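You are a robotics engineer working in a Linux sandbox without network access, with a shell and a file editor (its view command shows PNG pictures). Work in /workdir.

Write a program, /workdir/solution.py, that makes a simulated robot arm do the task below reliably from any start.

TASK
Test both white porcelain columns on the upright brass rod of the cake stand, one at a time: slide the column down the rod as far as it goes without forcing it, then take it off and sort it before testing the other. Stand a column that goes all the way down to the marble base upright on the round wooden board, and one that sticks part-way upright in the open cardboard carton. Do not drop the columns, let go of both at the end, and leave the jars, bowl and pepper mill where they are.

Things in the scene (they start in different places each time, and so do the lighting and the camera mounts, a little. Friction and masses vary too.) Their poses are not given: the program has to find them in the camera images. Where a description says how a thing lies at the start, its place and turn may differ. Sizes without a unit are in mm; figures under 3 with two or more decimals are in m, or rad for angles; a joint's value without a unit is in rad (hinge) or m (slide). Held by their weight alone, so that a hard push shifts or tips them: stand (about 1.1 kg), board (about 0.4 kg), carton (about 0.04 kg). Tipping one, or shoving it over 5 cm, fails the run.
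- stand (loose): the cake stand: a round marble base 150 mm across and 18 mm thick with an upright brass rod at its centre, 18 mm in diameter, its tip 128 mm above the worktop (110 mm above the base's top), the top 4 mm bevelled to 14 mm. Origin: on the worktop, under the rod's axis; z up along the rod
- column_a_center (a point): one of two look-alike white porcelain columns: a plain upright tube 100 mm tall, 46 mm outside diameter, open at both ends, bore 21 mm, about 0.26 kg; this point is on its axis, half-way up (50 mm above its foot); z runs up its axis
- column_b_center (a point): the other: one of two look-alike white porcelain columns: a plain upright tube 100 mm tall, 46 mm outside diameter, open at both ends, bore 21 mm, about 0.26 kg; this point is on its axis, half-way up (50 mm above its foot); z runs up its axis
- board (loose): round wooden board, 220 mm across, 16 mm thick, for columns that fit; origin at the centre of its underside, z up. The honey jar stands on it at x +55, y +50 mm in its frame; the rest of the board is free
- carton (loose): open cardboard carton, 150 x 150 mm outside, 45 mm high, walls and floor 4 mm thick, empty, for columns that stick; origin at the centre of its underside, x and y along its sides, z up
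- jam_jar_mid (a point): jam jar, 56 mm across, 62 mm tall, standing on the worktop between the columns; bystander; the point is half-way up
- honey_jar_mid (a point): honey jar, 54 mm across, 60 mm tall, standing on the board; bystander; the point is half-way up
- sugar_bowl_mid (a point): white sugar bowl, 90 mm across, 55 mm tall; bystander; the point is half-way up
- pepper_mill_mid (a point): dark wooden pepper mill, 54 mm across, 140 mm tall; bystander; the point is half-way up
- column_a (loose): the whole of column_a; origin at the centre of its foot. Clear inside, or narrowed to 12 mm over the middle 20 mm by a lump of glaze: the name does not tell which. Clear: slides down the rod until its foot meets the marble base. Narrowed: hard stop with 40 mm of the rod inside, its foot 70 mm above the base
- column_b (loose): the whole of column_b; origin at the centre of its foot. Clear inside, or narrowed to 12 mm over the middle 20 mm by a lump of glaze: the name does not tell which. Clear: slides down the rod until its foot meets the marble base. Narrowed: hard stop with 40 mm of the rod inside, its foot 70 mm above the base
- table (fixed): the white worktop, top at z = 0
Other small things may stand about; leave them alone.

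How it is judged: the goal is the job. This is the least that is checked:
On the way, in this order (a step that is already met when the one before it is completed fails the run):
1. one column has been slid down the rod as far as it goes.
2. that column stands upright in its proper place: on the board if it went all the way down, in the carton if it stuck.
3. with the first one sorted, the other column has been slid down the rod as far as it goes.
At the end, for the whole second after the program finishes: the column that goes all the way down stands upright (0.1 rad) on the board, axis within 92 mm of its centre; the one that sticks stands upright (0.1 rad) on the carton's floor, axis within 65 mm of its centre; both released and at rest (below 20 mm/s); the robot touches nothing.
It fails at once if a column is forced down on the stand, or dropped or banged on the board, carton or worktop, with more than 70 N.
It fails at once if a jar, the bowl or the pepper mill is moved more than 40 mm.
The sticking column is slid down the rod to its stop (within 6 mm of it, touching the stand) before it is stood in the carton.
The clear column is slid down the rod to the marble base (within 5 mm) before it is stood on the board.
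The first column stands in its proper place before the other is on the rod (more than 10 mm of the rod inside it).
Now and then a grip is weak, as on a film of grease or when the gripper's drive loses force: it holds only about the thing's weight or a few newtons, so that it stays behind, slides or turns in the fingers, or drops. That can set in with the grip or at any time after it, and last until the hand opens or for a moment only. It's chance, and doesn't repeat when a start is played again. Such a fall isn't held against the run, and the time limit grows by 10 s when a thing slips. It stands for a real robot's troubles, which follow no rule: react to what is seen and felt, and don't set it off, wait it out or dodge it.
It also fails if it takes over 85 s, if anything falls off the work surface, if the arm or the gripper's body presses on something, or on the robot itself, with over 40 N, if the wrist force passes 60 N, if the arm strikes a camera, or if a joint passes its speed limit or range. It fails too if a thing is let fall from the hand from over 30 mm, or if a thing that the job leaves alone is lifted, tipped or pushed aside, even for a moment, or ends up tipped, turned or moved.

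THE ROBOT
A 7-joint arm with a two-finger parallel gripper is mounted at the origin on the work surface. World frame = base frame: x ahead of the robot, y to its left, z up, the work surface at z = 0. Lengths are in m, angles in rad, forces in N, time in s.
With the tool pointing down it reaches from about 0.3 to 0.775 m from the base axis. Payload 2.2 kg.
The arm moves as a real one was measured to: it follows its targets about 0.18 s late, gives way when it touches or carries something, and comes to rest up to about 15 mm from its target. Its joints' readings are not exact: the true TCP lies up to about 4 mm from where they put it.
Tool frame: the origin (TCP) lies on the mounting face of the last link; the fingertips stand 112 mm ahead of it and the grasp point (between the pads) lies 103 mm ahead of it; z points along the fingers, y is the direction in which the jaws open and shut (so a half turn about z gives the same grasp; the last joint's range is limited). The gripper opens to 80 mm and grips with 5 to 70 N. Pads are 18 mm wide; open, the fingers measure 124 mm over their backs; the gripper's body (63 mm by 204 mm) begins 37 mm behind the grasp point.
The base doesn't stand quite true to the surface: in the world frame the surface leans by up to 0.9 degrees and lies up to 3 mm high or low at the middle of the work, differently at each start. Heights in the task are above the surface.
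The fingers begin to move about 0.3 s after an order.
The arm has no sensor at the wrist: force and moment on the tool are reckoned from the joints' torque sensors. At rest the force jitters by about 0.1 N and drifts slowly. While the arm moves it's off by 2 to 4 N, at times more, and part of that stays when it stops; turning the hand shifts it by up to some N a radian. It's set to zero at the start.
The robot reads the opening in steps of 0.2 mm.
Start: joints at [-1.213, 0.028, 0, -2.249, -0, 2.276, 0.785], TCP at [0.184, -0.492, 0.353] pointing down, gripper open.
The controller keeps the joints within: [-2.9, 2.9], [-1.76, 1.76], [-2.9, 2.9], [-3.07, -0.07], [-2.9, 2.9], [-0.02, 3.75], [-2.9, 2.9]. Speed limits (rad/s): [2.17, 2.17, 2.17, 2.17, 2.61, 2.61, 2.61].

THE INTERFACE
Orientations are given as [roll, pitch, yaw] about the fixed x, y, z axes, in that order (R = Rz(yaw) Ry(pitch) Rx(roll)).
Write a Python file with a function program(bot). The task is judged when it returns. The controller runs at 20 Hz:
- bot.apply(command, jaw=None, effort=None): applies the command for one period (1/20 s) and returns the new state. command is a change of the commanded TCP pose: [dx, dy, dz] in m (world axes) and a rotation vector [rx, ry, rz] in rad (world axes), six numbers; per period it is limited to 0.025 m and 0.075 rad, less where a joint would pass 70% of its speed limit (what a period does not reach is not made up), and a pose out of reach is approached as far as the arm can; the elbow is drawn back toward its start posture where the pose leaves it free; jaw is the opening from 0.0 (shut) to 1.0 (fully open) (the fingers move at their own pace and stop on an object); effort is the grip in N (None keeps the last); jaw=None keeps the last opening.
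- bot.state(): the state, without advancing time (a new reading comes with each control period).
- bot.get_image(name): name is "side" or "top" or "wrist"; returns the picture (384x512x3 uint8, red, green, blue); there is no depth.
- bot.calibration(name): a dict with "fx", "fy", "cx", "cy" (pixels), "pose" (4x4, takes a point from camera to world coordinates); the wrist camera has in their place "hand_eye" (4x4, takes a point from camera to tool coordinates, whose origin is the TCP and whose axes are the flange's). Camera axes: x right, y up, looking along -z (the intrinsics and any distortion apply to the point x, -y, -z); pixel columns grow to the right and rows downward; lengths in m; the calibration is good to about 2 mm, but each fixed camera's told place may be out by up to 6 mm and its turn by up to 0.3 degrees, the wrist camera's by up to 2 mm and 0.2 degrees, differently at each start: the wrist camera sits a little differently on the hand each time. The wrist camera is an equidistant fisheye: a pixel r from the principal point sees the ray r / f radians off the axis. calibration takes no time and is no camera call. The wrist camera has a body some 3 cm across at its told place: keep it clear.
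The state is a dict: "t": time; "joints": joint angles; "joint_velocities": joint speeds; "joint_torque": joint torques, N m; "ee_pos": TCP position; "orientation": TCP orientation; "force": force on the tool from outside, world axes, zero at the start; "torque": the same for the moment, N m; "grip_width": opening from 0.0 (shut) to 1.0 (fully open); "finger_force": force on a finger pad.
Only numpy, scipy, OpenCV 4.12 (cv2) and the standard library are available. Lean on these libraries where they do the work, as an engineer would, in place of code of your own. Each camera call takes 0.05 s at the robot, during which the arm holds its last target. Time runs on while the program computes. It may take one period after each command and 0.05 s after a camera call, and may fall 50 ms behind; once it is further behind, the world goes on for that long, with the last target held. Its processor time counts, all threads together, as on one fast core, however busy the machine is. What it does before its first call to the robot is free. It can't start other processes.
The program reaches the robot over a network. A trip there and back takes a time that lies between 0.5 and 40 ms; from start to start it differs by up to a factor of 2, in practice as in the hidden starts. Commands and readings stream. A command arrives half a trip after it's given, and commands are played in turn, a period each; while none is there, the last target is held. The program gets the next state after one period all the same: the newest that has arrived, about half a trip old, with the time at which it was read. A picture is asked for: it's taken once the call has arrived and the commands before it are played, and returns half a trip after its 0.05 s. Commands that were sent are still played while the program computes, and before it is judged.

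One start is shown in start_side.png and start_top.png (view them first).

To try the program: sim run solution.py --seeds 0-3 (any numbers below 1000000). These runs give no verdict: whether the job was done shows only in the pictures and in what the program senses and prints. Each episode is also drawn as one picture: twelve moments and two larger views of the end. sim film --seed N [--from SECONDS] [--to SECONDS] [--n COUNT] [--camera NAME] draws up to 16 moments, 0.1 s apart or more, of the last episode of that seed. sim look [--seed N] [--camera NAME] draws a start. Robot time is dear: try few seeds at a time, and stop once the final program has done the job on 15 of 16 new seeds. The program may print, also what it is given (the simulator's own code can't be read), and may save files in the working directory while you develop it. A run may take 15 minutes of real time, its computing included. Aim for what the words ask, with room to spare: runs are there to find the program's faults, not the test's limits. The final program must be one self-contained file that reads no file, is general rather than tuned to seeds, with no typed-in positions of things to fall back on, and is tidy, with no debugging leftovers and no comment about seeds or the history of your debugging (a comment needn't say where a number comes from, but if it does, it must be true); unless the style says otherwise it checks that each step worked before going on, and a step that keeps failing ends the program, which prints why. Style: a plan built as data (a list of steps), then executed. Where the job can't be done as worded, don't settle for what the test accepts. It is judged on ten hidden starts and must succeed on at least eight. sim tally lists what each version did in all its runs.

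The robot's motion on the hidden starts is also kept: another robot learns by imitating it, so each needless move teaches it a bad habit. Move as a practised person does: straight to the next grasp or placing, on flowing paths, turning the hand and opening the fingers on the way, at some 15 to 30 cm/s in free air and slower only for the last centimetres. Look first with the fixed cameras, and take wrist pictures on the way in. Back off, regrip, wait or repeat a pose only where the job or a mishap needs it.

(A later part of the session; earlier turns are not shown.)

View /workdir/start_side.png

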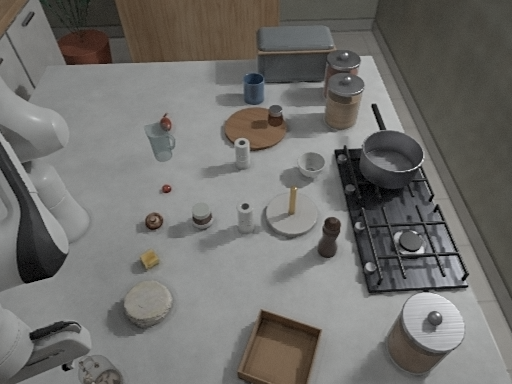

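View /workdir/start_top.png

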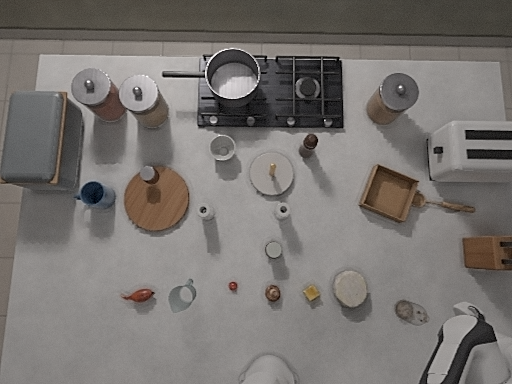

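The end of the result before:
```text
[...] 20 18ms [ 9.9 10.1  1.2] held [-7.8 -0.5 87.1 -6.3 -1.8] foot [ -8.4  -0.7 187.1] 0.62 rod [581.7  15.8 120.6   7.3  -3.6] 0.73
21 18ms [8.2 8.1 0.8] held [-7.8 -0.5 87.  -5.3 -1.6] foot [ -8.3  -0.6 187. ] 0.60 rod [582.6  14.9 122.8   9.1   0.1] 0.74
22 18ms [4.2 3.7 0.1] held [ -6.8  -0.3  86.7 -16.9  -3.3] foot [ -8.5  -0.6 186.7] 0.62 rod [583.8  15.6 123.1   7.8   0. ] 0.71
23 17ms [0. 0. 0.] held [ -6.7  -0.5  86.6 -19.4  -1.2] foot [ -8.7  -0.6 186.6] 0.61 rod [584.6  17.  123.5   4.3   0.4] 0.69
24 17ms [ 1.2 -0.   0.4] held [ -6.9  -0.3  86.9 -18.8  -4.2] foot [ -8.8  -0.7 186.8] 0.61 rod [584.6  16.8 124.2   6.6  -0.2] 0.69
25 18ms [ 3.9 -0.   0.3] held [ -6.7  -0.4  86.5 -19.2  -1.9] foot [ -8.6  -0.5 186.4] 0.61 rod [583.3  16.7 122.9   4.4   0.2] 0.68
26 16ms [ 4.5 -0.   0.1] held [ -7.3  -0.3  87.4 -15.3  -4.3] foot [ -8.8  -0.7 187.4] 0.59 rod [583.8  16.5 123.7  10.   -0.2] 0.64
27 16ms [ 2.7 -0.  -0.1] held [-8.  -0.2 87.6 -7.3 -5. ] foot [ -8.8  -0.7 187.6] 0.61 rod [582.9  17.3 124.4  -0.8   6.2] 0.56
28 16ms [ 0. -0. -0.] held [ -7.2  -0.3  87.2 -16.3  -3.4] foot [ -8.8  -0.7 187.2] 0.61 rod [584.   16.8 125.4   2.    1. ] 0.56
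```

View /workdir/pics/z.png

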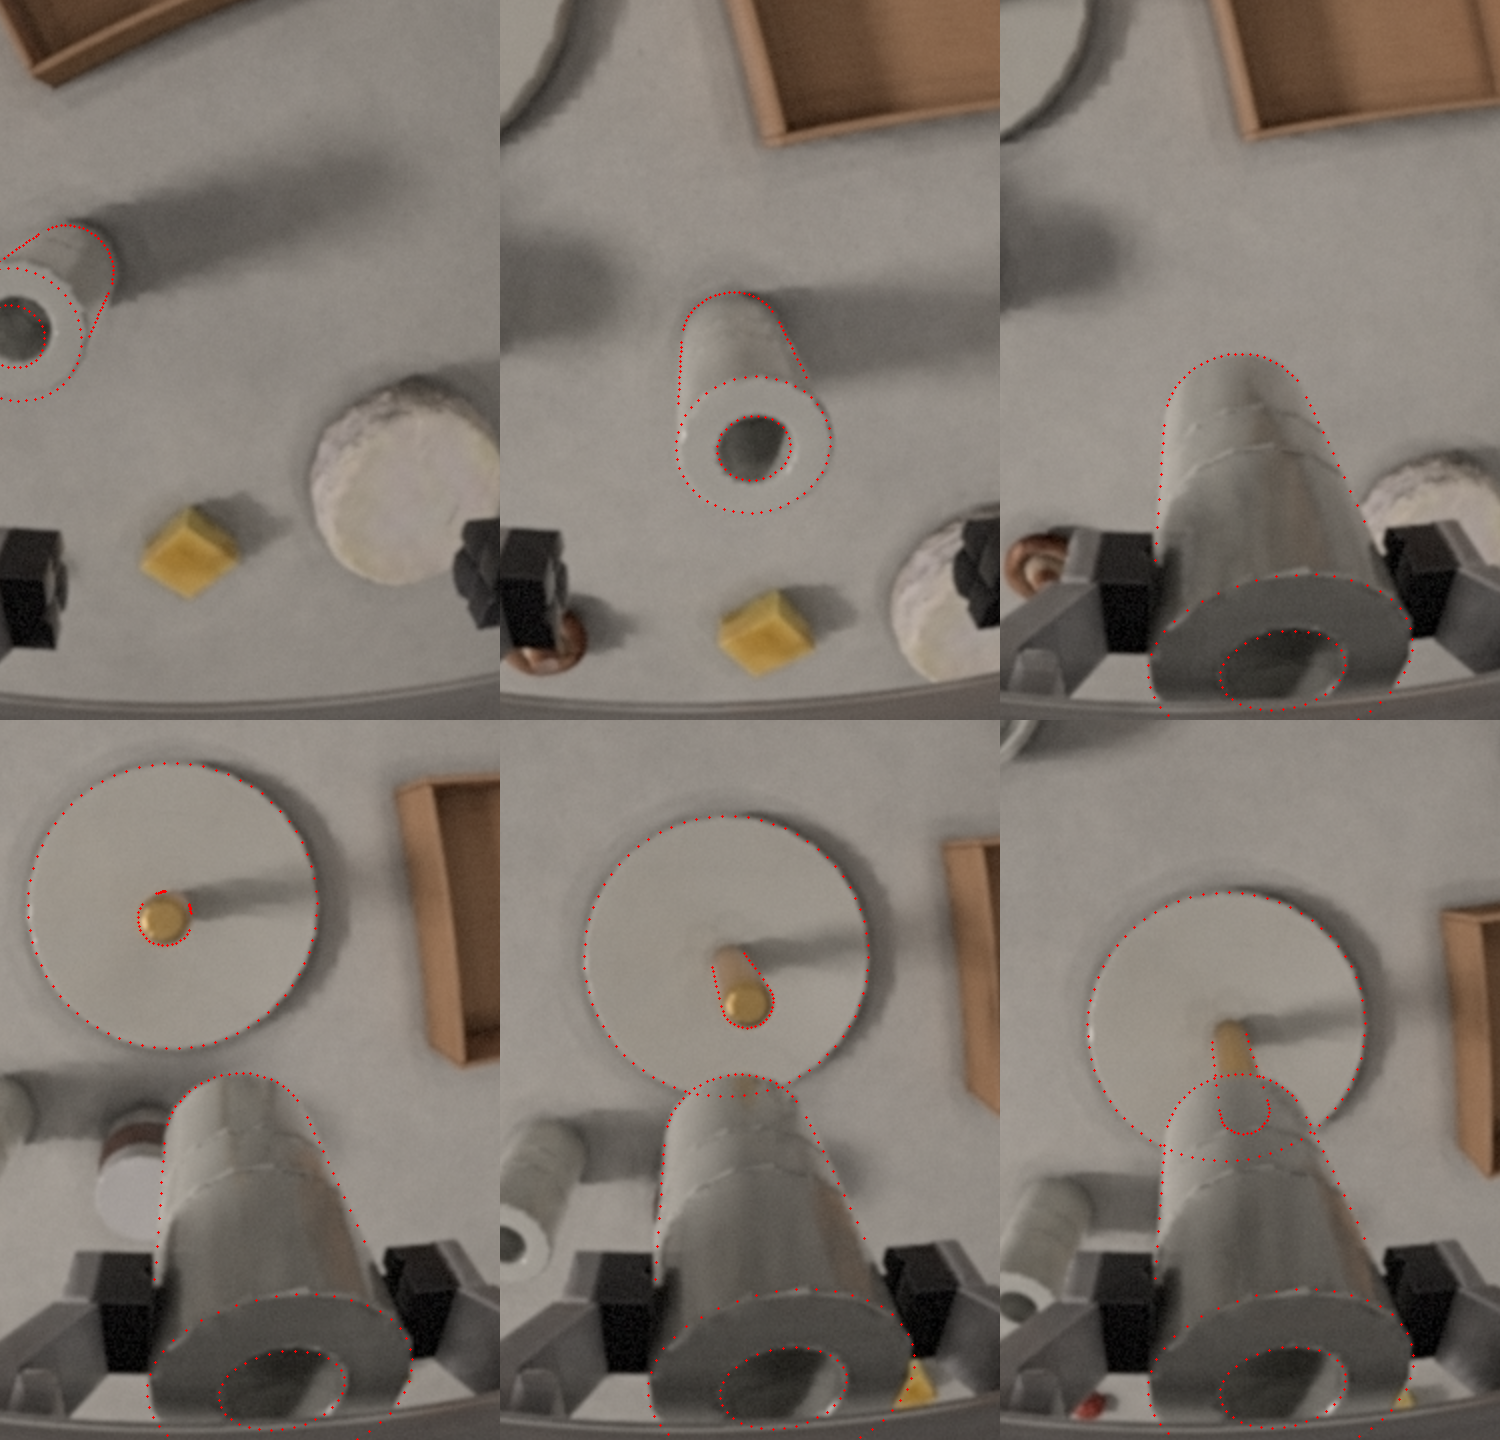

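```bash
cd /workdir; cat > solution.py <<'E'
"""Test two porcelain columns on the cake stand's rod and sort them.

The fixed cameras give the layout, the wrist camera refines it on the way in, and the
arm feels how far each column goes. The job is the list PLAN at the end of the file.
"""
from dataclasses import dataclass, field

import cv2
import numpy as np
from scipy.interpolate import CubicHermiteSpline
from scipy.spatial.transform import Rotation

cv2.setNumThreads(1)

COLUMN_H, COLUMN_R, BORE_R, COLUMN_WEIGHT = 0.100, 0.0227, 0.0107, 2.6
BASE_R, BASE_H, ROD_R, ROD_TIP = 0.075, 0.018, 0.009, 0.128
STUCK_DEPTH, CLEAR_DEPTH = 0.040, 0.110
BOARD_R, BOARD_H = 0.110, 0.016
HONEY_R, HONEY_TOP, HONEY_OFFSET = 0.027, 0.076, 0.074
CARTON_W, CARTON_H, CARTON_FLOOR = 0.150, 0.045, 0.004
MILL_R, MILL_H = 0.027, 0.140
CLUTTER_H = 0.062
UP = np.array([0.0, 0.0, 1.0])


class Failure(Exception):
    """A step did not work."""


class Slipped(Failure):
    """The column is no longer properly in the fingers."""


def unit(v):
    return v / np.linalg.norm(v, axis=-1, keepdims=True)


def leaning(slope):
    return unit(np.r_[slope, 1.0])


def transform(frame, point):
    return frame[:3, :3] @ point + frame[:3, 3]


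# ---------------------------------------------------------------- pictures

class View:
    """A picture together with the camera that took it."""

    def __init__(self, image, calibration, hand=None):
        self.rgb = image.astype(np.float32)
        self.gray = cv2.cvtColor(self.rgb, cv2.COLOR_RGB2GRAY)
        self.focal = np.array([calibration["fx"], calibration["fy"]])
        self.centre = np.array([calibration["cx"], calibration["cy"]])
        self.hand = hand
        self.fisheye = hand is not None
        self.pose = hand @ calibration["hand_eye"] if self.fisheye else np.asarray(calibration["pose"])
        self.eye = self.pose[:3, 3]
        self.gradients = {}

    def project(self, points):
        p = (np.asarray(points) - self.eye) @ self.pose[:3, :3] * [1, -1, -1]
        if self.fisheye:
            r = np.hypot(p[..., 0], p[..., 1]) + 1e-12
            scale = np.arctan2(r, p[..., 2]) / r
        else:
            scale = 1 / p[..., 2]
        return p[..., :2] * scale[..., None] * self.focal + self.centre

    def sees(self, points):
        """Which points fall inside the picture and are not behind the gripper's body."""
        pixels = self.project(points)
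        inside = np.all((pixels > 2) & (pixels < np.array(self.gray.shape[::-1]) - 3), axis=-1)
        if self.fisheye:
            p = (points - self.eye) @ self.pose[:3, :3]
            inside &= p[..., 1] > 0.61 * p[..., 2]
        return inside

    def edge_strength(self, pixels, normals, blur):
        """Contrast across the normals, from 0 to 1; it saturates so that faint edges count too."""
        if blur not in self.gradients:
            tones = cv2.merge([self.gray, 0.5 * (self.rgb[..., 0] - self.rgb[..., 2])])
            tones = cv2.GaussianBlur(tones, (0, 0), blur)
            self.gradients[blur] = cv2.merge([cv2.Sobel(tones, -1, dx, 1 - dx, scale=(1 + blur) / 6)
                                              for dx in (1, 0)])
        g = cv2.remap(self.gradients[blur], pixels.astype(np.float32), None, cv2.INTER_LINEAR)
        nx, ny = normals.T.astype(np.float32)
        contrast = cv2.magnitude(g[..., 0] * nx + g[..., 2] * ny, g[..., 1] * nx + g[..., 3] * ny)
        return contrast / (contrast + 8)

    def worktop_colour(self):
        return np.median(self.rgb[100:300:4, 100:400:4].reshape(-1, 3), axis=0)

    def warmth(self):
        """How much redder than blue each pixel is, with the worktop taken as neutral."""
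        rgb = self.rgb / self.worktop_colour()
        return (rgb[..., 0] - rgb[..., 2]) / (rgb[..., 0] + rgb[..., 2] + 0.1)


def fixed_views(bot):
    return [View(bot.get_image(name), bot.calibration(name)) for name in ("top", "side")]


class Grid:
    """A horizontal raster onto which a fixed camera's pictures are rectified."""

    def __init__(self, low, high, step=0.0025):
        self.low, self.step = np.asarray(low, float), step
        self.shape = tuple(np.round((high - self.low) / step).astype(int) + 1)
        self.xy = self.low + step * np.moveaxis(np.indices(self.shape), 0, -1)

    def rectify(self, view, image, z):
        cells = np.float32([[0, 0], [100, 0], [100, 100], [0, 100]])
        pixels = view.project(np.c_[self.low + self.step * cells[:, ::-1], np.full(4, z)])
        warp = cv2.getPerspectiveTransform(cells, pixels.astype(np.float32))
        return cv2.warpPerspective(image, warp, self.shape[::-1], flags=cv2.INTER_LINEAR | cv2.WARP_INVERSE_MAP)

    def offsets(self, reach):
        n = int(np.ceil(reach / self.step))
        return np.mgrid[-n:n + 1, -n:n + 1] * self.step

    def ring(self, outer, inner=-1.0):
        r = np.hypot(*self.offsets(outer))
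        return ((r <= outer) & (r > inner)).astype(np.uint8)

    def distance(self, xy):
        return np.hypot(self.xy[..., 0] - xy[0], self.xy[..., 1] - xy[1])

    def peak(self, score, least=-np.inf, name="thing"):
        cell = np.unravel_index(np.argmax(score), self.shape)
        if score[cell] < least:
            raise Failure(f"the fixed cameras do not show the {name}")
        return self.xy[cell].copy()


WORKSPACE = Grid((0.20, -0.62), (0.90, 0.62))


def mean_over(image, mask):
    return cv2.filter2D(image, -1, mask.astype(np.float32) / mask.sum())


def ramp(values, low, high):
    return np.clip((values - low) / (high - low), 0, 1)


# ---------------------------------------------------------------- the layout, from the fixed cameras

def bore_score(view, z):
    """High where a dark, colourless spot lies within a bright ring at height z."""
    g = WORKSPACE
    gray = g.rectify(view, view.gray, z)
    spot = mean_over(gray, g.ring(0.008))
    rim = cv2.erode(mean_over(gray, g.ring(0.003)), g.ring(0.0185, 0.0155))
    colourless = mean_over(g.rectify(view, view.warmth(), z), g.ring(0.012)) < 0.08
    return np.clip((rim - spot) / (rim + 10), 0, None) * colourless


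def find_columns(top, side):
    g = WORKSPACE
    score = np.sqrt(bore_score(top, COLUMN_H) * cv2.dilate(bore_score(side, COLUMN_H), g.ring(0.025)))
    score[g.distance((0, 0)) > REACH[1]] = 0
    first = g.peak(score, 0.2, "columns")
    return first, g.peak(score * (g.distance(first) > 0.04), 0.2, "second column")


def find_stand(top, side):
    """A thin upright brass streak in both views, in the middle of a round rim."""
    g = WORKSPACE
    above, beside = (cv2.morphologyEx(cv2.GaussianBlur(view.warmth(), (0, 0), 1), cv2.MORPH_TOPHAT,
                                      np.ones((1, 15), np.uint8)) for view in (top, side))
    above = np.mean([g.rectify(top, above, z) for z in (0.03, 0.07, 0.11)], axis=0)
    beside = np.min([g.rectify(side, beside, z) for z in (0.03, 0.05, 0.07, 0.09)], axis=0)
    rough = g.peak(np.sqrt(above * cv2.dilate(beside, g.ring(0.02))), 0.06, "stand")
    return fit_outline(top, lambda p: arc(np.r_[p, BASE_H], UP, BASE_R, top.eye, 60), rough, [0.008, 0.008])[0]


def find_board(top):
    """The wooden disc, and the honey jar whose lid hides part of it."""
    g = WORKSPACE
    wood = ramp(top.warmth(), 0.06, 0.14)
    flat = g.rectify(top, wood, BOARD_H)
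    board = g.peak(mean_over(flat, g.ring(BOARD_R, 0.085)) - mean_over(flat, g.ring(BOARD_R + 0.015, BOARD_R)),
                   0.4, "board")
    edge = top.project(arc(np.r_[board, BOARD_H], UP, BOARD_R - 0.006, top.eye, 48)[:, :3])
    disc = cv2.fillPoly(np.zeros_like(wood), [np.round(edge).astype(np.int32)], 1)
    lid = mean_over(g.rectify(top, disc * (1 - wood), HONEY_TOP), g.ring(HONEY_R))
    return board, g.peak(lid * (abs(g.distance(board) - HONEY_OFFSET) < 0.004), 0.1, "honey jar")


def find_carton(top, board):
    """The brown square that is not the board."""
    g = WORKSPACE
    brown = ramp(top.warmth(), 0.06, 0.14)
    flat = g.rectify(top, brown, 0.7 * CARTON_H) * (g.distance(board) > BOARD_R + 0.01)
    score = mean_over(flat, g.ring(CARTON_W / 2)) - mean_over(flat, g.ring(0.13, 0.11))
    rough = g.peak(score * (g.distance((0, 0)) < REACH[1] + 0.03), 0.4, "carton")
    g = Grid(rough - 0.15, rough + 0.15)
    flat = g.rectify(top, brown, 0.7 * CARTON_H)
    x, y = g.offsets(0.13)
    scores = []
    for a in np.arange(0, np.pi / 2, np.pi / 24):
        out = np.maximum(abs(x * np.cos(a) + y * np.sin(a)), abs(y * np.cos(a) - x * np.sin(a))) - CARTON_W / 2
        scores.append(mean_over(flat, out < 0) - mean_over(flat, (out > 0) & (out < 0.015)))
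    return g.peak(np.max(scores, axis=0), 0.4, "carton")


def find_mill(top, side, board, carton):
    """A slim, dark, reddish upright in both views."""
    g = WORKSPACE
    score = (g.distance(board) > BOARD_R + 0.015) & (g.distance(carton) > CARTON_W / 2 + 0.015)
    for view in (top, side):
        brown = (ramp(cv2.blur(view.warmth(), (3, 3)), 0.01, 0.06)
                 * ramp(view.gray / view.worktop_colour().mean(), 0.8, 0.6))
        solid = np.mean([g.rectify(view, brown, z) for z in (0.02, 0.045, 0.07, 0.095, 0.12)], axis=0)
        score = score * np.clip(mean_over(solid, g.ring(0.02)) - mean_over(solid, g.ring(0.055, 0.04)), 0, 1)
    return g.peak(score, 0.05, "pepper mill")


# ---------------------------------------------------------------- outline fitting

def facing(centre, axis, eye):
    """Two directions square to an axis: towards the eye, and sideways."""
    sideways = unit(np.cross(axis, eye - centre))
    return np.cross(sideways, axis), sideways


def arc(centre, axis, radius, eye, count, start=-np.pi, stop=np.pi):
    """Points and tangents of a circle; angles count from the side nearest the eye."""
    front, sideways = facing(centre, axis, eye)
    a = (start + (np.arange(count) + 0.5) / count * (stop - start))[:, None]
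    return np.c_[centre + radius * (np.cos(a) * front + np.sin(a) * sideways),
                 np.cos(a) * sideways - np.sin(a) * front]


def flanks(top, axis, radius, eye, depths):
    """Points and tangents of a cylinder's two silhouette lines, at depths below its top."""
    front, sideways = facing(top, axis, eye)
    c = min(radius / ((eye - top) @ front), 0.9)
    points = np.vstack([top + radius * (c * front + s * np.sqrt(1 - c * c) * sideways) - np.outer(depths, axis)
                        for s in (-1, 1)])
    return np.c_[points, np.tile(axis, (len(points), 1))]


def column_outline(top, axis, eye):
    return np.vstack([arc(top, axis, COLUMN_R, eye, 48), arc(top, axis, BORE_R, eye, 32),
                      flanks(top, axis, COLUMN_R, eye, np.linspace(0.03, 0.095, 12)),
                      arc(top - COLUMN_H * axis, axis, COLUMN_R, eye, 24, -1.15, 1.15)])


def stand_outline(tip, axis, eye):
    return np.vstack([arc(tip - CLEAR_DEPTH * axis, axis, BASE_R, eye, 72),
                      arc(tip - 0.004 * axis, axis, ROD_R, eye, 20, 1.4, 2 * np.pi - 1.4),
                      flanks(tip, axis, ROD_R, eye, np.linspace(0.008, 0.1, 10))])


def fit_outline(view, outline, guess, spread, hidden=None):
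    """Move an outline onto the picture's edges; returns its parameters and its mean edge strength.

    The first two parameters are searched on a grid, then all are refined by the cross-entropy method.
    """
    rng = np.random.default_rng(0)
    guess, spread, n = np.asarray(guess, float), np.asarray(spread, float), len(guess)
    mean, root = np.zeros(n), np.diag([0.3, 0.3] + [1.0] * (n - 2))
    trials = np.pad(np.mgrid[-3:3:25j, -3:3:25j].reshape(2, -1).T, ((0, 0), (0, n - 2)))
    on_grid = True
    for blur, rounds in ((1.8, 4), (0.7, 4)):
        about, params = mean, guess + spread * mean
        model = outline(params)
        seen = view.sees(model[:, :3])
        if hidden:
            seen &= ~hidden(model[:, :3])
        if seen.mean() < 0.25:
            return guess, 0.0
        pixels = view.project(model[seen, :3])
        normals = unit(view.project(model[seen, :3] + 1e-4 * model[seen, 3:]) - pixels) @ [[0, 1], [-1, 0]]
        slopes = np.array([view.project(outline(params + 0.01 * step)[seen, :3]) - pixels
                           for step in np.diag(spread)]) / 0.01
        for _ in range(rounds):
            support = view.edge_strength(pixels + np.tensordot(trials - about, slopes, 1), normals, blur).mean(axis=1)
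            best = np.argsort(0.003 * np.sum(trials ** 2, axis=1) - support)[:20]
            mean = trials[best[:1 if on_grid else 5]].mean(axis=0)
            if not on_grid:
                root = 1.3 * np.linalg.cholesky(np.cov(trials[best].T) + 1e-5 * np.eye(n))
            trials, on_grid = mean + rng.standard_normal((300, n)) @ root.T, False
    return guess + spread * mean, float(support[best[0]])
E
python3 - <<'E'
s=open('solution.py').read()
s=s.replace('''    front, sideways = facing(centre, axis, eye)
    a = (start''','''    front, sideways = facing(axis, sight)
    a = (start''')
s=s.replace('''def facing(centre, axis, eye):
    """Two directions square to an axis: towards the eye, and sideways."""
    sideways = unit(np.cross(axis, eye - centre))''','''def facing(axis, sight):
    """Two directions square to an axis: towards the camera, which lies at `sight`, and sideways."""
    sideways = unit(np.cross(axis, sight))''')
a=s.index('def arc(');b=s.index('def fit_outline')
t=s[a:b].replace('facing(top, axis, eye)','facing(axis, sight)').replace('((eye - top) @ front)','(sight @ front)').replace('nearest the eye','nearest the camera').replace('eye','sight')
s=s[:a]+t+s[b:]
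s=s.replace('UP, BASE_R, top.eye, 60)','UP, BASE_R, AHEAD, 60)').replace('BOARD_R - 0.006, top.eye, 48)','BOARD_R - 0.006, AHEAD, 48)').replace('UP = np.array([0.0, 0.0, 1.0])','REACH = (0.30, 0.775)\nAHEAD, UP = np.array([1.0, 0.0, 0.0]), np.array([0.0, 0.0, 1.0])')
s+='''

def fit_standing(view, top, doubt):
    """The top of an upright column that is near `top`, or None."""
    sight = view.eye - top
    found, support = fit_outline(view, lambda p: column_outline(p, UP, sight), top, [doubt, doubt, 0.004])
    return found if support > GOOD_FIT else None


def fit_held(view, grip, slide):
    """A held column's top and slope in the tool frame, or None; `slide` is the doubt along the fingers."""
    sight = view.eye - transform(view.hand, grip[:3])
    order = [0, 2, 1, 3, 4]

    def outline(p):
        return column_outline(transform(view.hand, p[order[:3]]), -view.hand[:3, :3] @ leaning(p[3:]), sight)

    found, support = fit_outline(view, outline, grip[order], [0.0015, slide, 0.0012, 0.012, 0.005])
    return found[order] if support > GOOD_FIT else None


def fit_stand(view, foot, slope, grip, doubt, slope_doubt):
    """The rod's foot and slope, seen past the held column and the fingers, or None."""
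    sight = view.eye - foot - CLEAR_DEPTH * UP
    eye = (view.eye - view.hand[:3, 3]) @ view.hand[:3, :3]

    def outline(p):
        return stand_outline(p[:3] + CLEAR_DEPTH * leaning(p[3:]), leaning(p[3:]), sight)

    def hidden(points):
        rays = (points - view.eye) @ view.hand[:3, :3]
        rays /= rays[:, 2:]
        slices = grip[:3] + np.outer(np.linspace(0, COLUMN_H, 8), leaning(grip[3:])) - eye
        misses = np.linalg.norm(rays[:, None] * slices[:, 2:] - slices, axis=2).min(axis=1)
        return (misses < COLUMN_R + 0.002) | (eye[0] + rays[:, 0] * (FINGER_LENGTH - eye[2]) < 0.011)

    found, support = fit_outline(view, outline, np.r_[foot, slope],
                                 [doubt, doubt, doubt / 2, slope_doubt, slope_doubt], hidden)
    return found if support > GOOD_FIT else None


# ---------------------------------------------------------------- the arm

PERIOD = 0.05
GRASP_AHEAD, FINGER_LENGTH, JAW_SPAN, GRIP_FORCE = 0.103, 0.112, 0.080, 50
# Link offset a, link length d and twist in quarter turns (modified Denavit-Hartenberg).
LINKS = [(0, 0.333, 0), (0, 0, -1), (0, 0.316, 1), (0.0825, 0, 1),
         (-0.0825, 0.384, -1), (0, 0, 1), (0.088, 0.107, 1)]
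# The arm is modelled as masses on damped springs, at the tool and at the joints, with dry joint friction.
SPRING = np.diag([420] * 3 + [15] * 3), np.diag([40, 30, 50, 25, 35, 25, 10])
DAMPER = np.diag([37] * 3 + [2] * 3), np.diag([4, 6, 5, 5, 3, 2, 1])
MASS = np.diag([4] * 3 + [0] * 3), np.diag([0.3, 0.7, 0.2, 0.1, 0.1, 0.1, 0.1])
FRICTION = np.array([0.25, 0.9, 0.45, 1.0, 1.1, 0.46, 0.45])
ERROR_SCALE = np.array([0.003] * 3 + [0.015] * 3)
DELAY = 0.135        # from a command to the reading that shows it
PICTURE_AGE = 0.055  # from the exposure to the reading that comes with the picture
EASE = 0.5           # time a stroke takes to gain or lose its speed
TURN_SPEED = 0.9


def jacobian(joints):
    frame, axes, origins = np.eye(4), [], []
    for (a, d, twist), q in zip(LINKS, joints):
        ca, sa, c, s = 1 - abs(twist), twist, np.cos(q), np.sin(q)
        frame = frame @ [[c, -s, 0, a], [s * ca, c * ca, -sa, -d * sa],
                         [s * sa, c * sa, ca, d * ca], [0, 0, 0, 1]]
        axes.append(frame[:3, 2])
        origins.append(frame[:3, 3])
    return np.vstack([np.cross(axes, frame[:3, 3] - origins).T, np.transpose(axes)])


def tool_frame(pose):
    """TCP frame of a hand pose: grasp point x, y, z, then roll and pitch from pointing down, and yaw."""
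    frame = np.eye(4)
    frame[:3, :3] = Rotation.from_euler("xyz", pose[3:] + [np.pi, 0, 0]).as_matrix()
    frame[:3, 3] = pose[:3] - GRASP_AHEAD * frame[:3, 2]
    return frame


def difference(to, start):
    """Shift and rotation vector, in world axes, from one frame to another."""
    return np.r_[to[:3, 3] - start[:3, 3], Rotation.from_matrix(to[:3, :3] @ start[:3, :3].T).as_rotvec()]


def displaced(frame, change):
    moved = np.eye(4)
    moved[:3, :3] = Rotation.from_rotvec(change[3:]).as_matrix() @ frame[:3, :3]
    moved[:3, 3] = frame[:3, 3] + change[:3]
    return moved


def shifted(pose, shift):
    return np.r_[pose[:3] + shift, pose[3:]]


def progress(elapsed, cruise):
    """Share done of a stroke that would take `cruise` at full speed and is eased in and out."""
    def eased(t):
        u = min(max(t / EASE, 0.0), 1.0)
        return EASE * (u ** 3 - u ** 4 / 2) + max(t - EASE, 0.0)
    return (eased(elapsed) - eased(elapsed - cruise)) / cruise


class Arm:
    """Follows a path of overlapping straight strokes, making up for lag, friction and load."""

    def __init__(self, bot):
        self.bot = bot
        self.state = bot.state()
        self.sent = self.frame
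        self.origin = np.r_[self.grasp_point, 0, 0, self.state["orientation"][2]]
        self.strokes = []
        self.trim, self.error = np.zeros(6), np.zeros(6)
        self.jaw, self.load, self.holding = 1.0, 0.0, False

    @property
    def now(self):
        return self.state["t"]

    @property
    def frame(self):
        frame = np.eye(4)
        frame[:3, :3] = Rotation.from_euler("xyz", self.state["orientation"]).as_matrix()
        frame[:3, 3] = self.state["ee_pos"]
        return frame

    @property
    def velocity(self):
        return jacobian(self.state["joints"]) @ self.state["joint_velocities"]

    @property
    def grasp_point(self):
        return transform(self.frame, GRASP_AHEAD * UP)

    @property
    def opening(self):
        return self.state["grip_width"] * JAW_SPAN

    @property
    def goal(self):
        return self.origin + sum(change for _, _, change in self.strokes)

    @property
    def slowing_at(self):
        """When the path starts to slow down for its goal; a stroke begun then flows on from it."""
        return max([self.now] + [start + cruise for start, cruise, _ in self.strokes])

    @property
    def arriving_at(self):
        return max([self.now] + [start + cruise + EASE + DELAY for start, cruise, _ in self.strokes])

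    def planned(self, t):
        return self.origin + sum(progress(t - start, cruise) * change for start, cruise, change in self.strokes)

    def head_for(self, goal, speed):
        """Extend the path by a stroke."""
        change = goal - self.goal
        cruise = max(np.linalg.norm(change[:3]) / speed, np.linalg.norm(change[3:]) / TURN_SPEED, PERIOD)
        self.strokes.append((self.slowing_at, cruise, change))

    def correct(self, goal):
        """Bend the path under way to a slightly different goal."""
        self.strokes.append((self.now, PERIOD, goal - self.goal))

    def halt(self):
        """Drop the rest of the path and stay at the present height."""
        self.origin = self.planned(self.now - DELAY)
        self.origin[2] = self.grasp_point[2]
        self.strokes = []

    def brake(self):
        """Drop the rest of the path and ease to a stop."""
        kept = [(start, min(cruise, self.now - start), change / cruise) for start, cruise, change in self.strokes]
        self.strokes = [(start, cruise, rate * cruise) for start, cruise, rate in kept if cruise > 0]

    def lead(self, velocity, acceleration):
        """How far the command must run ahead of the wanted pose for the springs to drive the arm."""
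        joints = self.state["joints"]
        jac = jacobian(joints)
        inverse = np.linalg.pinv(jac)
        spring, damper, mass = (jac.T @ tool @ jac + joint for tool, joint in (SPRING, DAMPER, MASS))
        elbow_return = -0.6 * joints[2] * (np.eye(7) - inverse @ jac)[:, 2]
        rates = inverse @ velocity + elbow_return
        torque = (mass @ inverse @ acceleration + damper @ rates + jac[2] * self.load
                  + FRICTION * np.tanh((rates + 2.7 * inverse @ self.error) / 0.012))
        return jac @ np.linalg.solve(spring, torque), inverse

    def tick(self):
        """Play one control period."""
        self.state = self.bot.state()
        t = self.now
        wanted = tool_frame(self.planned(t))
        back, ahead = (difference(tool_frame(self.planned(t + dt)), wanted) for dt in (-PERIOD, PERIOD))
        velocity = (ahead - back) / (2 * PERIOD)
        self.error = difference(tool_frame(self.planned(t - DELAY)), self.frame)
        calm = 1 / (1 + (velocity / (10 * ERROR_SCALE)) ** 2)
        self.trim += 1.2 * PERIOD * calm * np.clip(self.error, -ERROR_SCALE, ERROR_SCALE)
        self.trim = np.clip(self.trim, -2 * ERROR_SCALE, 2 * ERROR_SCALE)
        lead, inverse = self.lead(velocity, (ahead + back) / PERIOD ** 2)
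        command = difference(displaced(wanted, lead + self.trim + 0.12 * self.error), self.sent)
        command /= max(1, np.linalg.norm(command[:3]) / 0.0245, np.linalg.norm(command[3:]) / 0.073,
                       np.abs(inverse @ command).max() / 0.062)
        self.sent = displaced(self.sent, command)
        self.state = self.bot.apply(command, jaw=self.jaw, effort=GRIP_FORCE)
        while self.strokes and t > sum(self.strokes[0][:2]) + EASE + DELAY:
            self.origin = self.origin + self.strokes.pop(0)[2]
        if self.holding and self.opening < 2 * COLUMN_R - 0.008:
            raise Slipped("the column slipped out of the fingers")

    def run(self, until=None, done=lambda: False):
        """Follow the path to a given time, by default its end; stops early, returning True, once `done`."""
        until = self.arriving_at if until is None else until
        while not done():
            if self.now > until - PERIOD / 2:
                return False
            self.tick()
        return True

    def run_to_within(self, distance):
        self.run(done=lambda: np.linalg.norm(self.grasp_point[:2] - self.goal[:2]) < distance)

    def run_to_height(self, z):
        above = self.grasp_point[2] > z
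        self.run(done=lambda: (self.grasp_point[2] > z) != above)

    def run_to_contact(self):
        """Follow a downward path until something stops the hand; returns whether anything did."""
        forces = []

        def blocked():
            forces.append(self.state["force"][2])
            push = forces[-1] - np.median(forces[-20:-3] or forces[:1])
            behind = -self.error[2]
            return self.velocity[2] > -0.012 and (push > 4.0 and behind > 0.001 or behind > 0.007)

        touched = self.run(done=blocked)
        self.halt()
        return touched

    def look(self):
        """A wrist picture, with the hand's frame interpolated to the moment of exposure."""
        t, frame, velocity = self.now, self.frame, self.velocity
        image = self.bot.get_image("wrist")
        self.state = self.bot.state()
        path = CubicHermiteSpline([t, max(self.now, t + 1e-3)], [np.zeros(6), difference(self.frame, frame)],
                                  [velocity, self.velocity])
        return View(image, self.bot.calibration("wrist"), displaced(frame, path(self.now - PICTURE_AGE)))


# ---------------------------------------------------------------- the job

FAST, NEAR, GENTLE = 0.25, 0.13, 0.04
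GRIP_DEPTH = 0.019   # grasp point below a column's top; leaves the palm clear of the rod's tip
HEADROOM = 0.022
# Parts of the open hand: half sizes along tool x and y, and height of the underside above the grasp point.
HAND_PARTS = [(0.012, 0.062, -0.009), (0.032, 0.102, 0.037)]
# Where to aim at the rod's tip, try after try.
AIMS = [(0, 0), (0, 0), (0.004, 0), (-0.004, 0), (0, 0.004), (0, -0.004)]


@dataclass(eq=False)
class Column:
    top: np.ndarray                # where it last stood
    grip: np.ndarray = None        # its top and slope in the tool frame while it is held
    belongs: str = None            # "board" or "carton", once tested
    misses: int = 0


class Job:
    """What is known of the scene, and the steps that the plan is made of."""

    def __init__(self, bot):
        self.bot, self.arm = bot, Arm(bot)
        self.columns = {}

    @property
    def rod_axis(self):
        return leaning(self.rod_slope)

    @property
    def rod_tip(self):
        return self.rod_foot + CLEAR_DEPTH * self.rod_axis

    def obstacles(self, column):
        """Place, radius and height of the tall things, other than `column`."""
        return ([(self.rod_foot[:2], ROD_R, ROD_TIP), (self.mill, MILL_R, MILL_H), (self.honey, HONEY_R, HONEY_TOP)]
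                + [(other.top[:2], COLUMN_R, other.top[2]) for other in self.columns.values() if other is not column])

    def free_yaw(self, column, point):
        """The yaw that turns the wrist least while keeping the hand clear with its grasp point at `point`."""
        here = self.arm.goal
        turns = np.linspace(-1.6, 1.6, 65)
        yaws = np.arctan2(point[1], point[0]) + turns
        cost = abs(turns - (here[5] - np.arctan2(here[1], here[0]))) + 0.7 * turns ** 2
        for place, radius, height in self.obstacles(column):
            dx, dy = place - point[:2]
            x, y = abs(dx * np.cos(yaws) + dy * np.sin(yaws)), abs(dy * np.cos(yaws) - dx * np.sin(yaws))
            for half_x, half_y, underside in HAND_PARTS:
                if point[2] + underside < height + 0.012:
                    gap = np.hypot(np.maximum(x - half_x, 0), np.maximum(y - half_y, 0)) - radius
                    cost += 200 * np.maximum(0.03 - gap, 0)
        return yaws[np.argmin(cost)]

    def travel(self, column, hover):
        """Lay a path to `hover`, or as far above it as the things on the way demand."""
        start = self.arm.goal
        share = np.linspace(0, 1, 41)
        line = start[:2] + np.outer(share, hover[:2] - start[:2])
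        parts = [(np.hypot(x, y), underside) for x, y, underside in HAND_PARTS]
        if self.arm.holding:
            parts.append((COLUMN_R, GRASP_AHEAD - column.grip[2] - COLUMN_H))
        floor = np.full(len(share), CLUTTER_H + HEADROOM - min(underside for _, underside in parts))
        for place, radius, height in self.obstacles(column):
            for size, underside in parts:
                near = np.linalg.norm(line - place, axis=1) < radius + size + 0.025
                floor[near] = np.maximum(floor[near], height + HEADROOM - underside)
        end_z = max(hover[2], floor[-1])
        start_z = max(start[2], floor.max())
        end_z = max(end_z, np.max(start_z + (floor[1:] - start_z) / share[1:]))
        if start_z > start[2] + 0.001:
            self.arm.head_for(shifted(start, (start_z - start[2]) * UP), FAST)
        self.arm.head_for(shifted(hover, (end_z - hover[2]) * UP), FAST)

    @staticmethod
    def holding_pose(column, foot, axis, yaw):
        """The hand pose that puts the held column's foot at `foot` and its axis along `axis`."""
        lean = Rotation.from_euler("z", -yaw).apply(axis)
        pose = np.r_[0, 0, 0, np.arctan(column.grip[4]) - lean[1], np.arctan(column.grip[3]) + lean[0], yaw]
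        return shifted(pose, foot - Job.foot_of(column, tool_frame(pose)))

    @staticmethod
    def foot_of(column, frame):
        return transform(frame, column.grip[:3] + COLUMN_H * leaning(column.grip[3:]))

    def see_grip(self, column, view, slide=0.003):
        grip = fit_held(view, column.grip, slide)
        if grip is not None:
            column.grip = grip

    def see_stand(self, column, view, doubt, slope_doubt):
        found = fit_stand(view, self.rod_foot, self.rod_slope, column.grip, doubt, slope_doubt)
        if found is not None:
            self.rod_foot, self.rod_slope = found[:3], found[3:]
        return found is not None

    # ------------------------------------------------------------ steps

    def survey(self, _):
        """Find everything with the fixed cameras; the column nearer the hand goes first."""
        top, side = fixed_views(self.bot)
        places = sorted(find_columns(top, side), key=lambda p: np.linalg.norm(p - self.arm.grasp_point[:2]))
        self.columns = {name: Column(np.r_[p, COLUMN_H]) for name, p in zip(("first", "second"), places)}
        self.rod_foot, self.rod_slope = np.r_[find_stand(top, side), BASE_H], np.zeros(2)
        self.board, self.honey = find_board(top)
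        self.carton = find_carton(top, self.board)
        self.mill = find_mill(top, side, self.board, self.carton)
        self.spots = {"board": np.r_[self.board + 0.035 * unit(self.board - self.honey), BOARD_H],
                      "carton": np.r_[self.carton, CARTON_FLOOR]}
        self.arm.state = self.bot.state()

    def pick(self, column):
        """Grasp the upright column near its top, steering by wrist pictures on the way in."""
        arm = self.arm
        arm.jaw = 1.0
        yaw = self.free_yaw(column, column.top - GRIP_DEPTH * UP)

        def grasp():
            return np.r_[column.top - GRIP_DEPTH * UP, 0, 0, yaw]

        def steer(doubt):
            top = fit_standing(arm.look(), column.top, doubt)
            if top is not None:
                column.top = top
                arm.correct(grasp())
            return top is not None

        self.travel(column, shifted(grasp(), 0.085 * UP))
        arm.head_for(grasp(), NEAR)
        arm.run_to_within(0.06)
        seen = steer(0.007)
        arm.run_to_height(grasp()[2] + 0.06)
        if not steer(0.003 if seen else 0.007) and not seen:
            raise Slipped("the column is not where it was")
        arm.run(arm.arriving_at - 0.55)
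        arm.jaw = 0.0
        gripped = arm.run(arm.now + 1.2, lambda: arm.state["finger_force"] > 0.5 * GRIP_FORCE)
        if not gripped or abs(arm.opening - 2 * COLUMN_R) > 0.004:
            raise Slipped("the fingers did not get a firm hold")
        column.grip = np.r_[0, 0, GRASP_AHEAD - (column.top - arm.grasp_point)[2], 0, 0]
        arm.holding, arm.load = True, COLUMN_WEIGHT

    def test(self, column):
        """Carry the column over the rod and slide it down until it stops."""
        if column.belongs:
            return
        arm = self.arm
        aim = np.r_[AIMS[column.misses % len(AIMS)], 0]
        yaw = self.free_yaw(column, self.rod_foot + (COLUMN_H - GRIP_DEPTH) * UP)

        def at_depth(depth):
            return self.holding_pose(column, self.rod_tip - depth * self.rod_axis + aim, self.rod_axis, yaw)

        def depth():
            return (self.rod_tip - self.foot_of(column, arm.frame)) @ self.rod_axis

        self.travel(column, at_depth(-HEADROOM))
        seen = False
        for distance in (0.075, 0.008):
            arm.run_to_within(distance)
            view = arm.look()
            self.see_grip(column, view)
            seen |= self.see_stand(column, view, *((0.003, 0.003) if seen else (0.007, 0.008)))
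            arm.correct(at_depth(-HEADROOM))
        if not seen:
            raise Failure("the wrist camera does not show the stand")
        for goal, speed in ((STUCK_DEPTH + 0.004, GENTLE), (CLEAR_DEPTH - 0.018, 2 * GENTLE),
                            (CLEAR_DEPTH + 0.012, GENTLE)):
            arm.head_for(at_depth(goal), speed)
        touched = arm.run_to_contact()
        self.see_grip(column, arm.look(), 0.007)
        if touched and abs(depth() - CLEAR_DEPTH) < 0.008:
            column.belongs = "board"
        elif touched and abs(depth() - STUCK_DEPTH) < 0.008:
            column.belongs = "carton"
        else:
            stopped = depth()
            column.misses += 1
            self.take_off(column)
            raise Failure(f"the column caught {stopped * 1000:.0f} mm below the rod's tip")
        print(f"the column took {depth() * 1000:.0f} mm of the rod: {column.belongs}")

    def take_off(self, column):
        """Draw the column up along the rod until it is free of the tip."""
        arm = self.arm
        depth = (self.rod_tip - self.foot_of(column, arm.frame)) @ self.rod_axis
        free = arm.grasp_point[2] + depth
        arm.head_for(shifted(arm.goal, (depth + 0.032) * self.rod_axis), 0.16)
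        arm.run(done=lambda: arm.planned(arm.now)[2] - max(arm.error[2], 0) > free)
        if arm.error[2] > 0.025:
            raise Failure("the column does not come off the rod")

    def stand(self, column):
        """Stand the column where it belongs, let go, and see that it stays upright."""
        arm = self.arm
        spot = self.spots[column.belongs] + (self.rod_foot[2] - BASE_H) * UP
        yaw = self.free_yaw(column, spot + (COLUMN_H - GRIP_DEPTH) * UP)

        def above(height):
            return self.holding_pose(column, spot + height * UP, self.rod_axis, yaw)

        self.travel(column, above(0.06))
        arm.head_for(above(0.018), NEAR)
        arm.head_for(above(-0.02), GENTLE)
        arm.run_to_within(0.015)
        self.see_grip(column, arm.look(), 0.007)
        arm.correct(above(-0.02))
        arm.run_to_height(above(0.045)[2])
        touched = arm.run_to_contact()
        foot = self.foot_of(column, arm.frame)
        if not touched or abs(foot[2] - spot[2]) > 0.012:
            raise Failure(f"the column did not come down on the {column.belongs}")
        column.top = foot + COLUMN_H * UP
        self.let_go()
        arm.head_for(shifted(arm.goal, 0.075 * UP), FAST)
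        arm.run_to_height(column.top[2])
        top = fit_standing(arm.look(), column.top, 0.003)
        if top is None:
            raise Slipped("the column is not standing where it was put")
        column.top = top

    def finish(self, _):
        """Let the hand come to rest above the last column."""
        self.arm.run()

    def let_go(self):
        arm = self.arm
        arm.jaw, arm.holding, arm.load = 1.0, False, 0.0
        if not arm.run(arm.now + 2.0, lambda: arm.opening > 2 * COLUMN_R + 0.003):
            raise Failure("the fingers do not open")

    def recover(self, column):
        self.arm.brake()
        self.arm.holding=False;self.arm.load=0
        self.arm.look()
        self.arm.run(self.arm.now+1.5)
        self.arm.look();fixed_views(self.bot)
        raise Failure('no recovery')


PLAN = [
    (Job.survey, None),
    (Job.pick, "first"), (Job.test, "first"), (Job.take_off, "first"), (Job.stand, "first"),
    (Job.pick, "second"), (Job.test, "second"), (Job.take_off, "second"), (Job.stand, "second"),
    (Job.finish, None),
]
TRIES = 6


def program(bot):
    job = Job(bot)
    failures = [0] * len(PLAN)
    index = 0
    while index < len(PLAN):
        step, name = PLAN[index]
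        try:
            step(job, job.columns.get(name))
            index += 1
        except Failure as failure:
            failures[index] += 1
            print(f"{step.__name__}: {failure}")
            if failures[index] == TRIES:
                print(f"giving up: {step.__name__} failed {TRIES} times")
                return
            if isinstance(failure, Slipped):
                job.recover(job.columns[name])
                index = PLAN.index((Job.pick, name))
    print("both columns are sorted")
'''
s=s.replace('''def facing(''','''GOOD_FIT = 0.42


def facing(''',1)
open('solution.py','w').write(s)
E
cat > harness.py <<'E'

# ======== development harness
import pickle,time,traceback
_program=program;_fit=fit_outline;_D=dict(log=[],pics=[],fits=[],ev=[]);_S={}
def fit_outline(view,outline,guess,spread,hidden=None):
    p,s=_fit(view,outline,guess,spread,hidden)
    import sys
    _D['fits'].append((len(_D['pics'])-1,sys._getframe(1).f_code.co_name,np.array(guess),p,s,view.project(outline(p)[:,:3]),view.hand));return p,s
_tick=Arm.tick
def tick(a):
    _S['arm']=a
    try:_tick(a)
    finally:_D['log'].append(dict(a.state,err=a.error,trim=a.trim.copy(),sent=a.sent[:3,3],gp=a.grasp_point))
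Arm.tick=tick
_print=print
def print(*a): _print('%.1f'%_S['bot'].state()['t'],*a)
def inject(b,c,k): pass
class _Bot:
    def __init__(s,b): s.b=b;s.state=b.state;s.calibration=b.calibration
    def apply(s,c,**k): inject(s.b,c,k);return s.b.apply(c,**k)
    def get_image(s,n):
        im=s.b.get_image(n);_D['pics'].append((n,s.b.state()['t'],im));return im
_ji=Job.__init__
def ji(j,b): _S['job']=j;_ji(j,b)
Job.__init__=ji
def program(bot):
    _S['bot']=bot
    try:_program(_Bot(bot))
    except Exception: _print(traceback.format_exc())
    finally:
        _D['cal']={n:bot.calibration(n) for n in('top','side','wrist')}
        j=_S['job'];_D['job']={k:v for k,v in vars(j).items() if isinstance(v,np.ndarray)};_D['cols']=[vars(c) for c in j.columns.values()]
        k=int(abs(_D['cal']['top']['pose'][0][3])*1e8);_print('key',k)
        try:_D['end']={n:bot.get_image(n) for n in('top','side')}
        finally:pickle.dump(_D,open('/workdir/data/k%d.pkl'%k,'wb'))
E
cat > go.sh <<'E'
#!/bin/bash
cd /workdir; cat solution.py harness.py $2 > dev.py; sim run dev.py --seeds $1 | tee last.txt | grep -v -E "key |printed:"
awk '/^seed [0-9]+:/{s=$2;gsub(":","",s)} /key [0-9]+/{print s,$NF}' last.txt | while read s k; do mv data/k$k.pkl data/r$s.pkl; done
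E
chmod +x go.sh
cat > show.py <<'E'
import pickle,sys,numpy as np,cv2
from plot import plot
np.set_printoptions(precision=1,suppress=True,linewidth=200)
d=pickle.load(open(f'data/r{sys.argv[1]}.pkl','rb'));t0,t1=map(float,sys.argv[2:4]) if len(sys.argv)>2 else (0,999)
L=[s for s in d['log'] if t0<=s['t']<=t1];g=lambda k:np.array([s[k] for s in L]);t=g('t')
plot([('z',g('gp')[:,2]*1e3),('vel',np.gradient(g('gp'),t,axis=0)),('err',np.clip(g('err')[:,:3]*1e3,-12,12)),('rot',np.clip(g('err')[:,3:]*1e3,-30,30)),('trim',g('trim')[:,:3]*1e3),('F',g('force')),('grip',np.c_[g('grip_width')*80,g('finger_force')])],t)
ims={}
for i,(n,tt,im) in enumerate(d['pics']):
    if t0<=tt<=t1 and i>1: ims[i]=im[:,:,::-1].copy();cv2.putText(ims[i],'%.1f'%tt,(5,20),0,.6,(0,255,255),2)
for i,n,gs,p,s,px,h in d['fits']:
    if i in ims:
        print('%.1f'%d['pics'][i][1],n,p*1e3,'d',(p-gs)*1e3,'%.2f'%s)
        for u in px: cv2.circle(ims[i],tuple(np.round(u).astype(int)),0,(0,0,255),-1)
I=list(ims.values())[:16];I+=[I[0]*0]*(-len(I)%4)
cv2.imwrite('pics/z2.png',np.vstack([np.hstack(I[r:r+4]) for r in range(0,len(I),4)]))
E
cat > t_fixed.py <<'E'
from solution import *
import pickle,time
for i in range(16):
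    d=pickle.load(open(f'data/s{i}.pkl','rb'));t0=time.process_time()
    top,side=[View(d[n],d['cal_'+n]) for n in('top','side')]
    c=find_columns(top,side);s=find_stand(top,side);b,h=find_board(top);ca=find_carton(top,b);m=find_mill(top,side,b,ca)
    print(i,'%.2f'%(time.process_time()-t0),*[np.round(x*1e3) for x in(*c,s,b,h,ca,m)])
E
OMP_NUM_THREADS=1 python3 t_fixed.py && ./go.sh 0 && python3 show.py 0
```

View /workdir/pics/z.png

```text
0 0.19 [475. 125.] [ 432. -115.] [593.  22.] [552. 398.] [575. 465.] [ 607. -187.] [ 758. -167.]
1 0.16 [442. -30.] [475. 195.] [584.  48.] [640. 260.] [708. 295.] [ 515. -288.] [ 780. -110.]
2 0.16 [438.  95.] [ 490. -110.] [676.  -9.] [500. 405.] [572. 430.] [ 470. -375.] [ 775. -150.]
3 0.16 [502. 108.] [ 428. -170.] [587.  -3.] [588. 312.] [617. 382.] [ 560. -337.] [740. -85.]
4 0.15 [460. -35.] [575. 165.] [660. -19.] [552. 415.] [600. 470.] [ 510. -350.] [ 788. -162.]
5 0.15 [ 382. -235.] [355. 273.] [520. -63.] [578. 365.] [633. 418.] [ 680. -205.] [665. -73.]
6 0.15 [442.  22.] [ 392. -165.] [628.   6.] [548. 420.] [620. 442.] [ 580. -212.] [ 790. -140.]
7 0.16 [455.  45.] [452. -47.] [615. -47.] [540. 233.] [565. 305.] [ 570. -332.] [ 765. -138.]
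8 0.16 [473. 185.] [ 473. -162.] [571.  95.] [528. 382.] [598. 402.] [ 658. -207.] [ 785. -150.]
9 0.15 [552. 133.] [ 412. -182.] [479.  12.] [570. 395.] [633. 430.] [ 575. -340.] [752. -78.]
10 0.16 [485.  45.] [ 375. -207.] [670.   5.] [548. 195.] [600. 248.] [ 522. -212.] [ 742. -125.]
11 0.15 [420. 243.] [ 390. -182.] [550.  -6.] [625. 308.] [675. 360.] [ 548. -220.] [ 748. -175.]
12 0.15 [538. 248.] [ 492. -160.] [561. -35.] [535. 415.] [565. 483.] [ 460. -393.] [ 758. -110.]
13 0.15 [502.  80.] [572. -15.] [726.  63.] [630. 325.] [680. 375.] [ 525. -405.] [ 775. -112.]
14 0.15 [ 400. -202.] [440. 200.] [503. -17.] [520. 435.] [582. 473.] [ 535. -265.] [772. -90.]
15 0.16 [492. 105.] [522. -98.] [ 647. -121.] [602. 243.] [640. 305.] [ 608. -365.] [718.   3.]
seed 0: ran (26.32 s, 0.18 s of it while the program computed)
  peaks (forces smoothed over 0.04 s; joint_speed as a share of its limit): {'wrist_N': 7.46, 'joint_speed': 0.33}
    9.0 the column took 106 mm of the rod: board
    20.3 the column took 36 mm of the rod: carton
    24.8 both columns are sorted
seed 0 drawn, picture: /workdir/pics/film_18_0.png
1 run
2.5 fit_standing [ 424.4 -117.1   98.7] d [-8.1 -2.1 -1.3] 0.55
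2.9 fit_standing [ 426.1 -116.6  100.4] d [1.7 0.5 1.7] 0.58
5.5 fit_held [-0.6 83.1 -0.4 -9.8 -2.6] d [-0.6  1.6 -0.4 -9.8 -2.6] 0.63
5.5 fit_stand [582.9  16.9  13.7   6.6  -1.4] d [-10.1  -5.5  -4.3   6.6  -1.4] 0.75
5.8 fit_held [  0.1  83.   -0.7 -15.    1.3] d [ 0.7 -0.  -0.3 -5.2  3.9] 0.60
5.8 fit_stand [583.9  16.8  14.    6.4  -1.5] d [ 1.  -0.1  0.3 -0.3 -0.1] 0.74
9.0 fit_held [  0.5  82.8  -0.3 -16.2   2.2] d [ 0.4 -0.2  0.4 -1.2  1. ] 0.55
11.9 fit_held [  1.   81.7  -0.7 -20.1   2.2] d [ 0.5 -1.1 -0.4 -3.8 -0. ] 0.71
13.8 fit_standing [541.7 363.8 117. ] d [-0.7 -0.9 -3.3] 0.75
15.1 fit_standing [468.9 123.  102.2] d [-6.1 -2.   2.2] 0.54
15.5 fit_standing [467.7 122.5 100.8] d [-1.2 -0.5 -1.5] 0.61
17.9 fit_held [  0.9  81.4  -0.5 -13.8  -3.1] d [  0.9  -0.5  -0.5 -13.8  -3.1] 0.56
17.9 fit_stand [584.8  15.3  14.3   7.5  -4.4] d [ 0.9 -1.5  0.3  1.2 -2.9] 0.74
18.3 fit_held [  1.1  81.   -0.6 -18.5  -5.2] d [ 0.2 -0.4 -0.1 -4.7 -2.2] 0.59
18.3 fit_stand [583.3  16.8  14.5   7.6  -4.7] d [-1.6  1.5  0.2  0.  -0.3] 0.74
20.3 fit_held [  1.3  81.1  -0.6 -23.3  -4.8] d [ 0.2  0.1  0.  -4.9  0.4] 0.59
22.2 fit_held [  1.1  81.   -0.5 -19.7  -4.3] d [-0.2 -0.1  0.   3.6  0.5] 0.61
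24.5 fit_standing [ 607.3 -188.5  102.3] d [-1.2 -0.2 -0.9] 0.70
```

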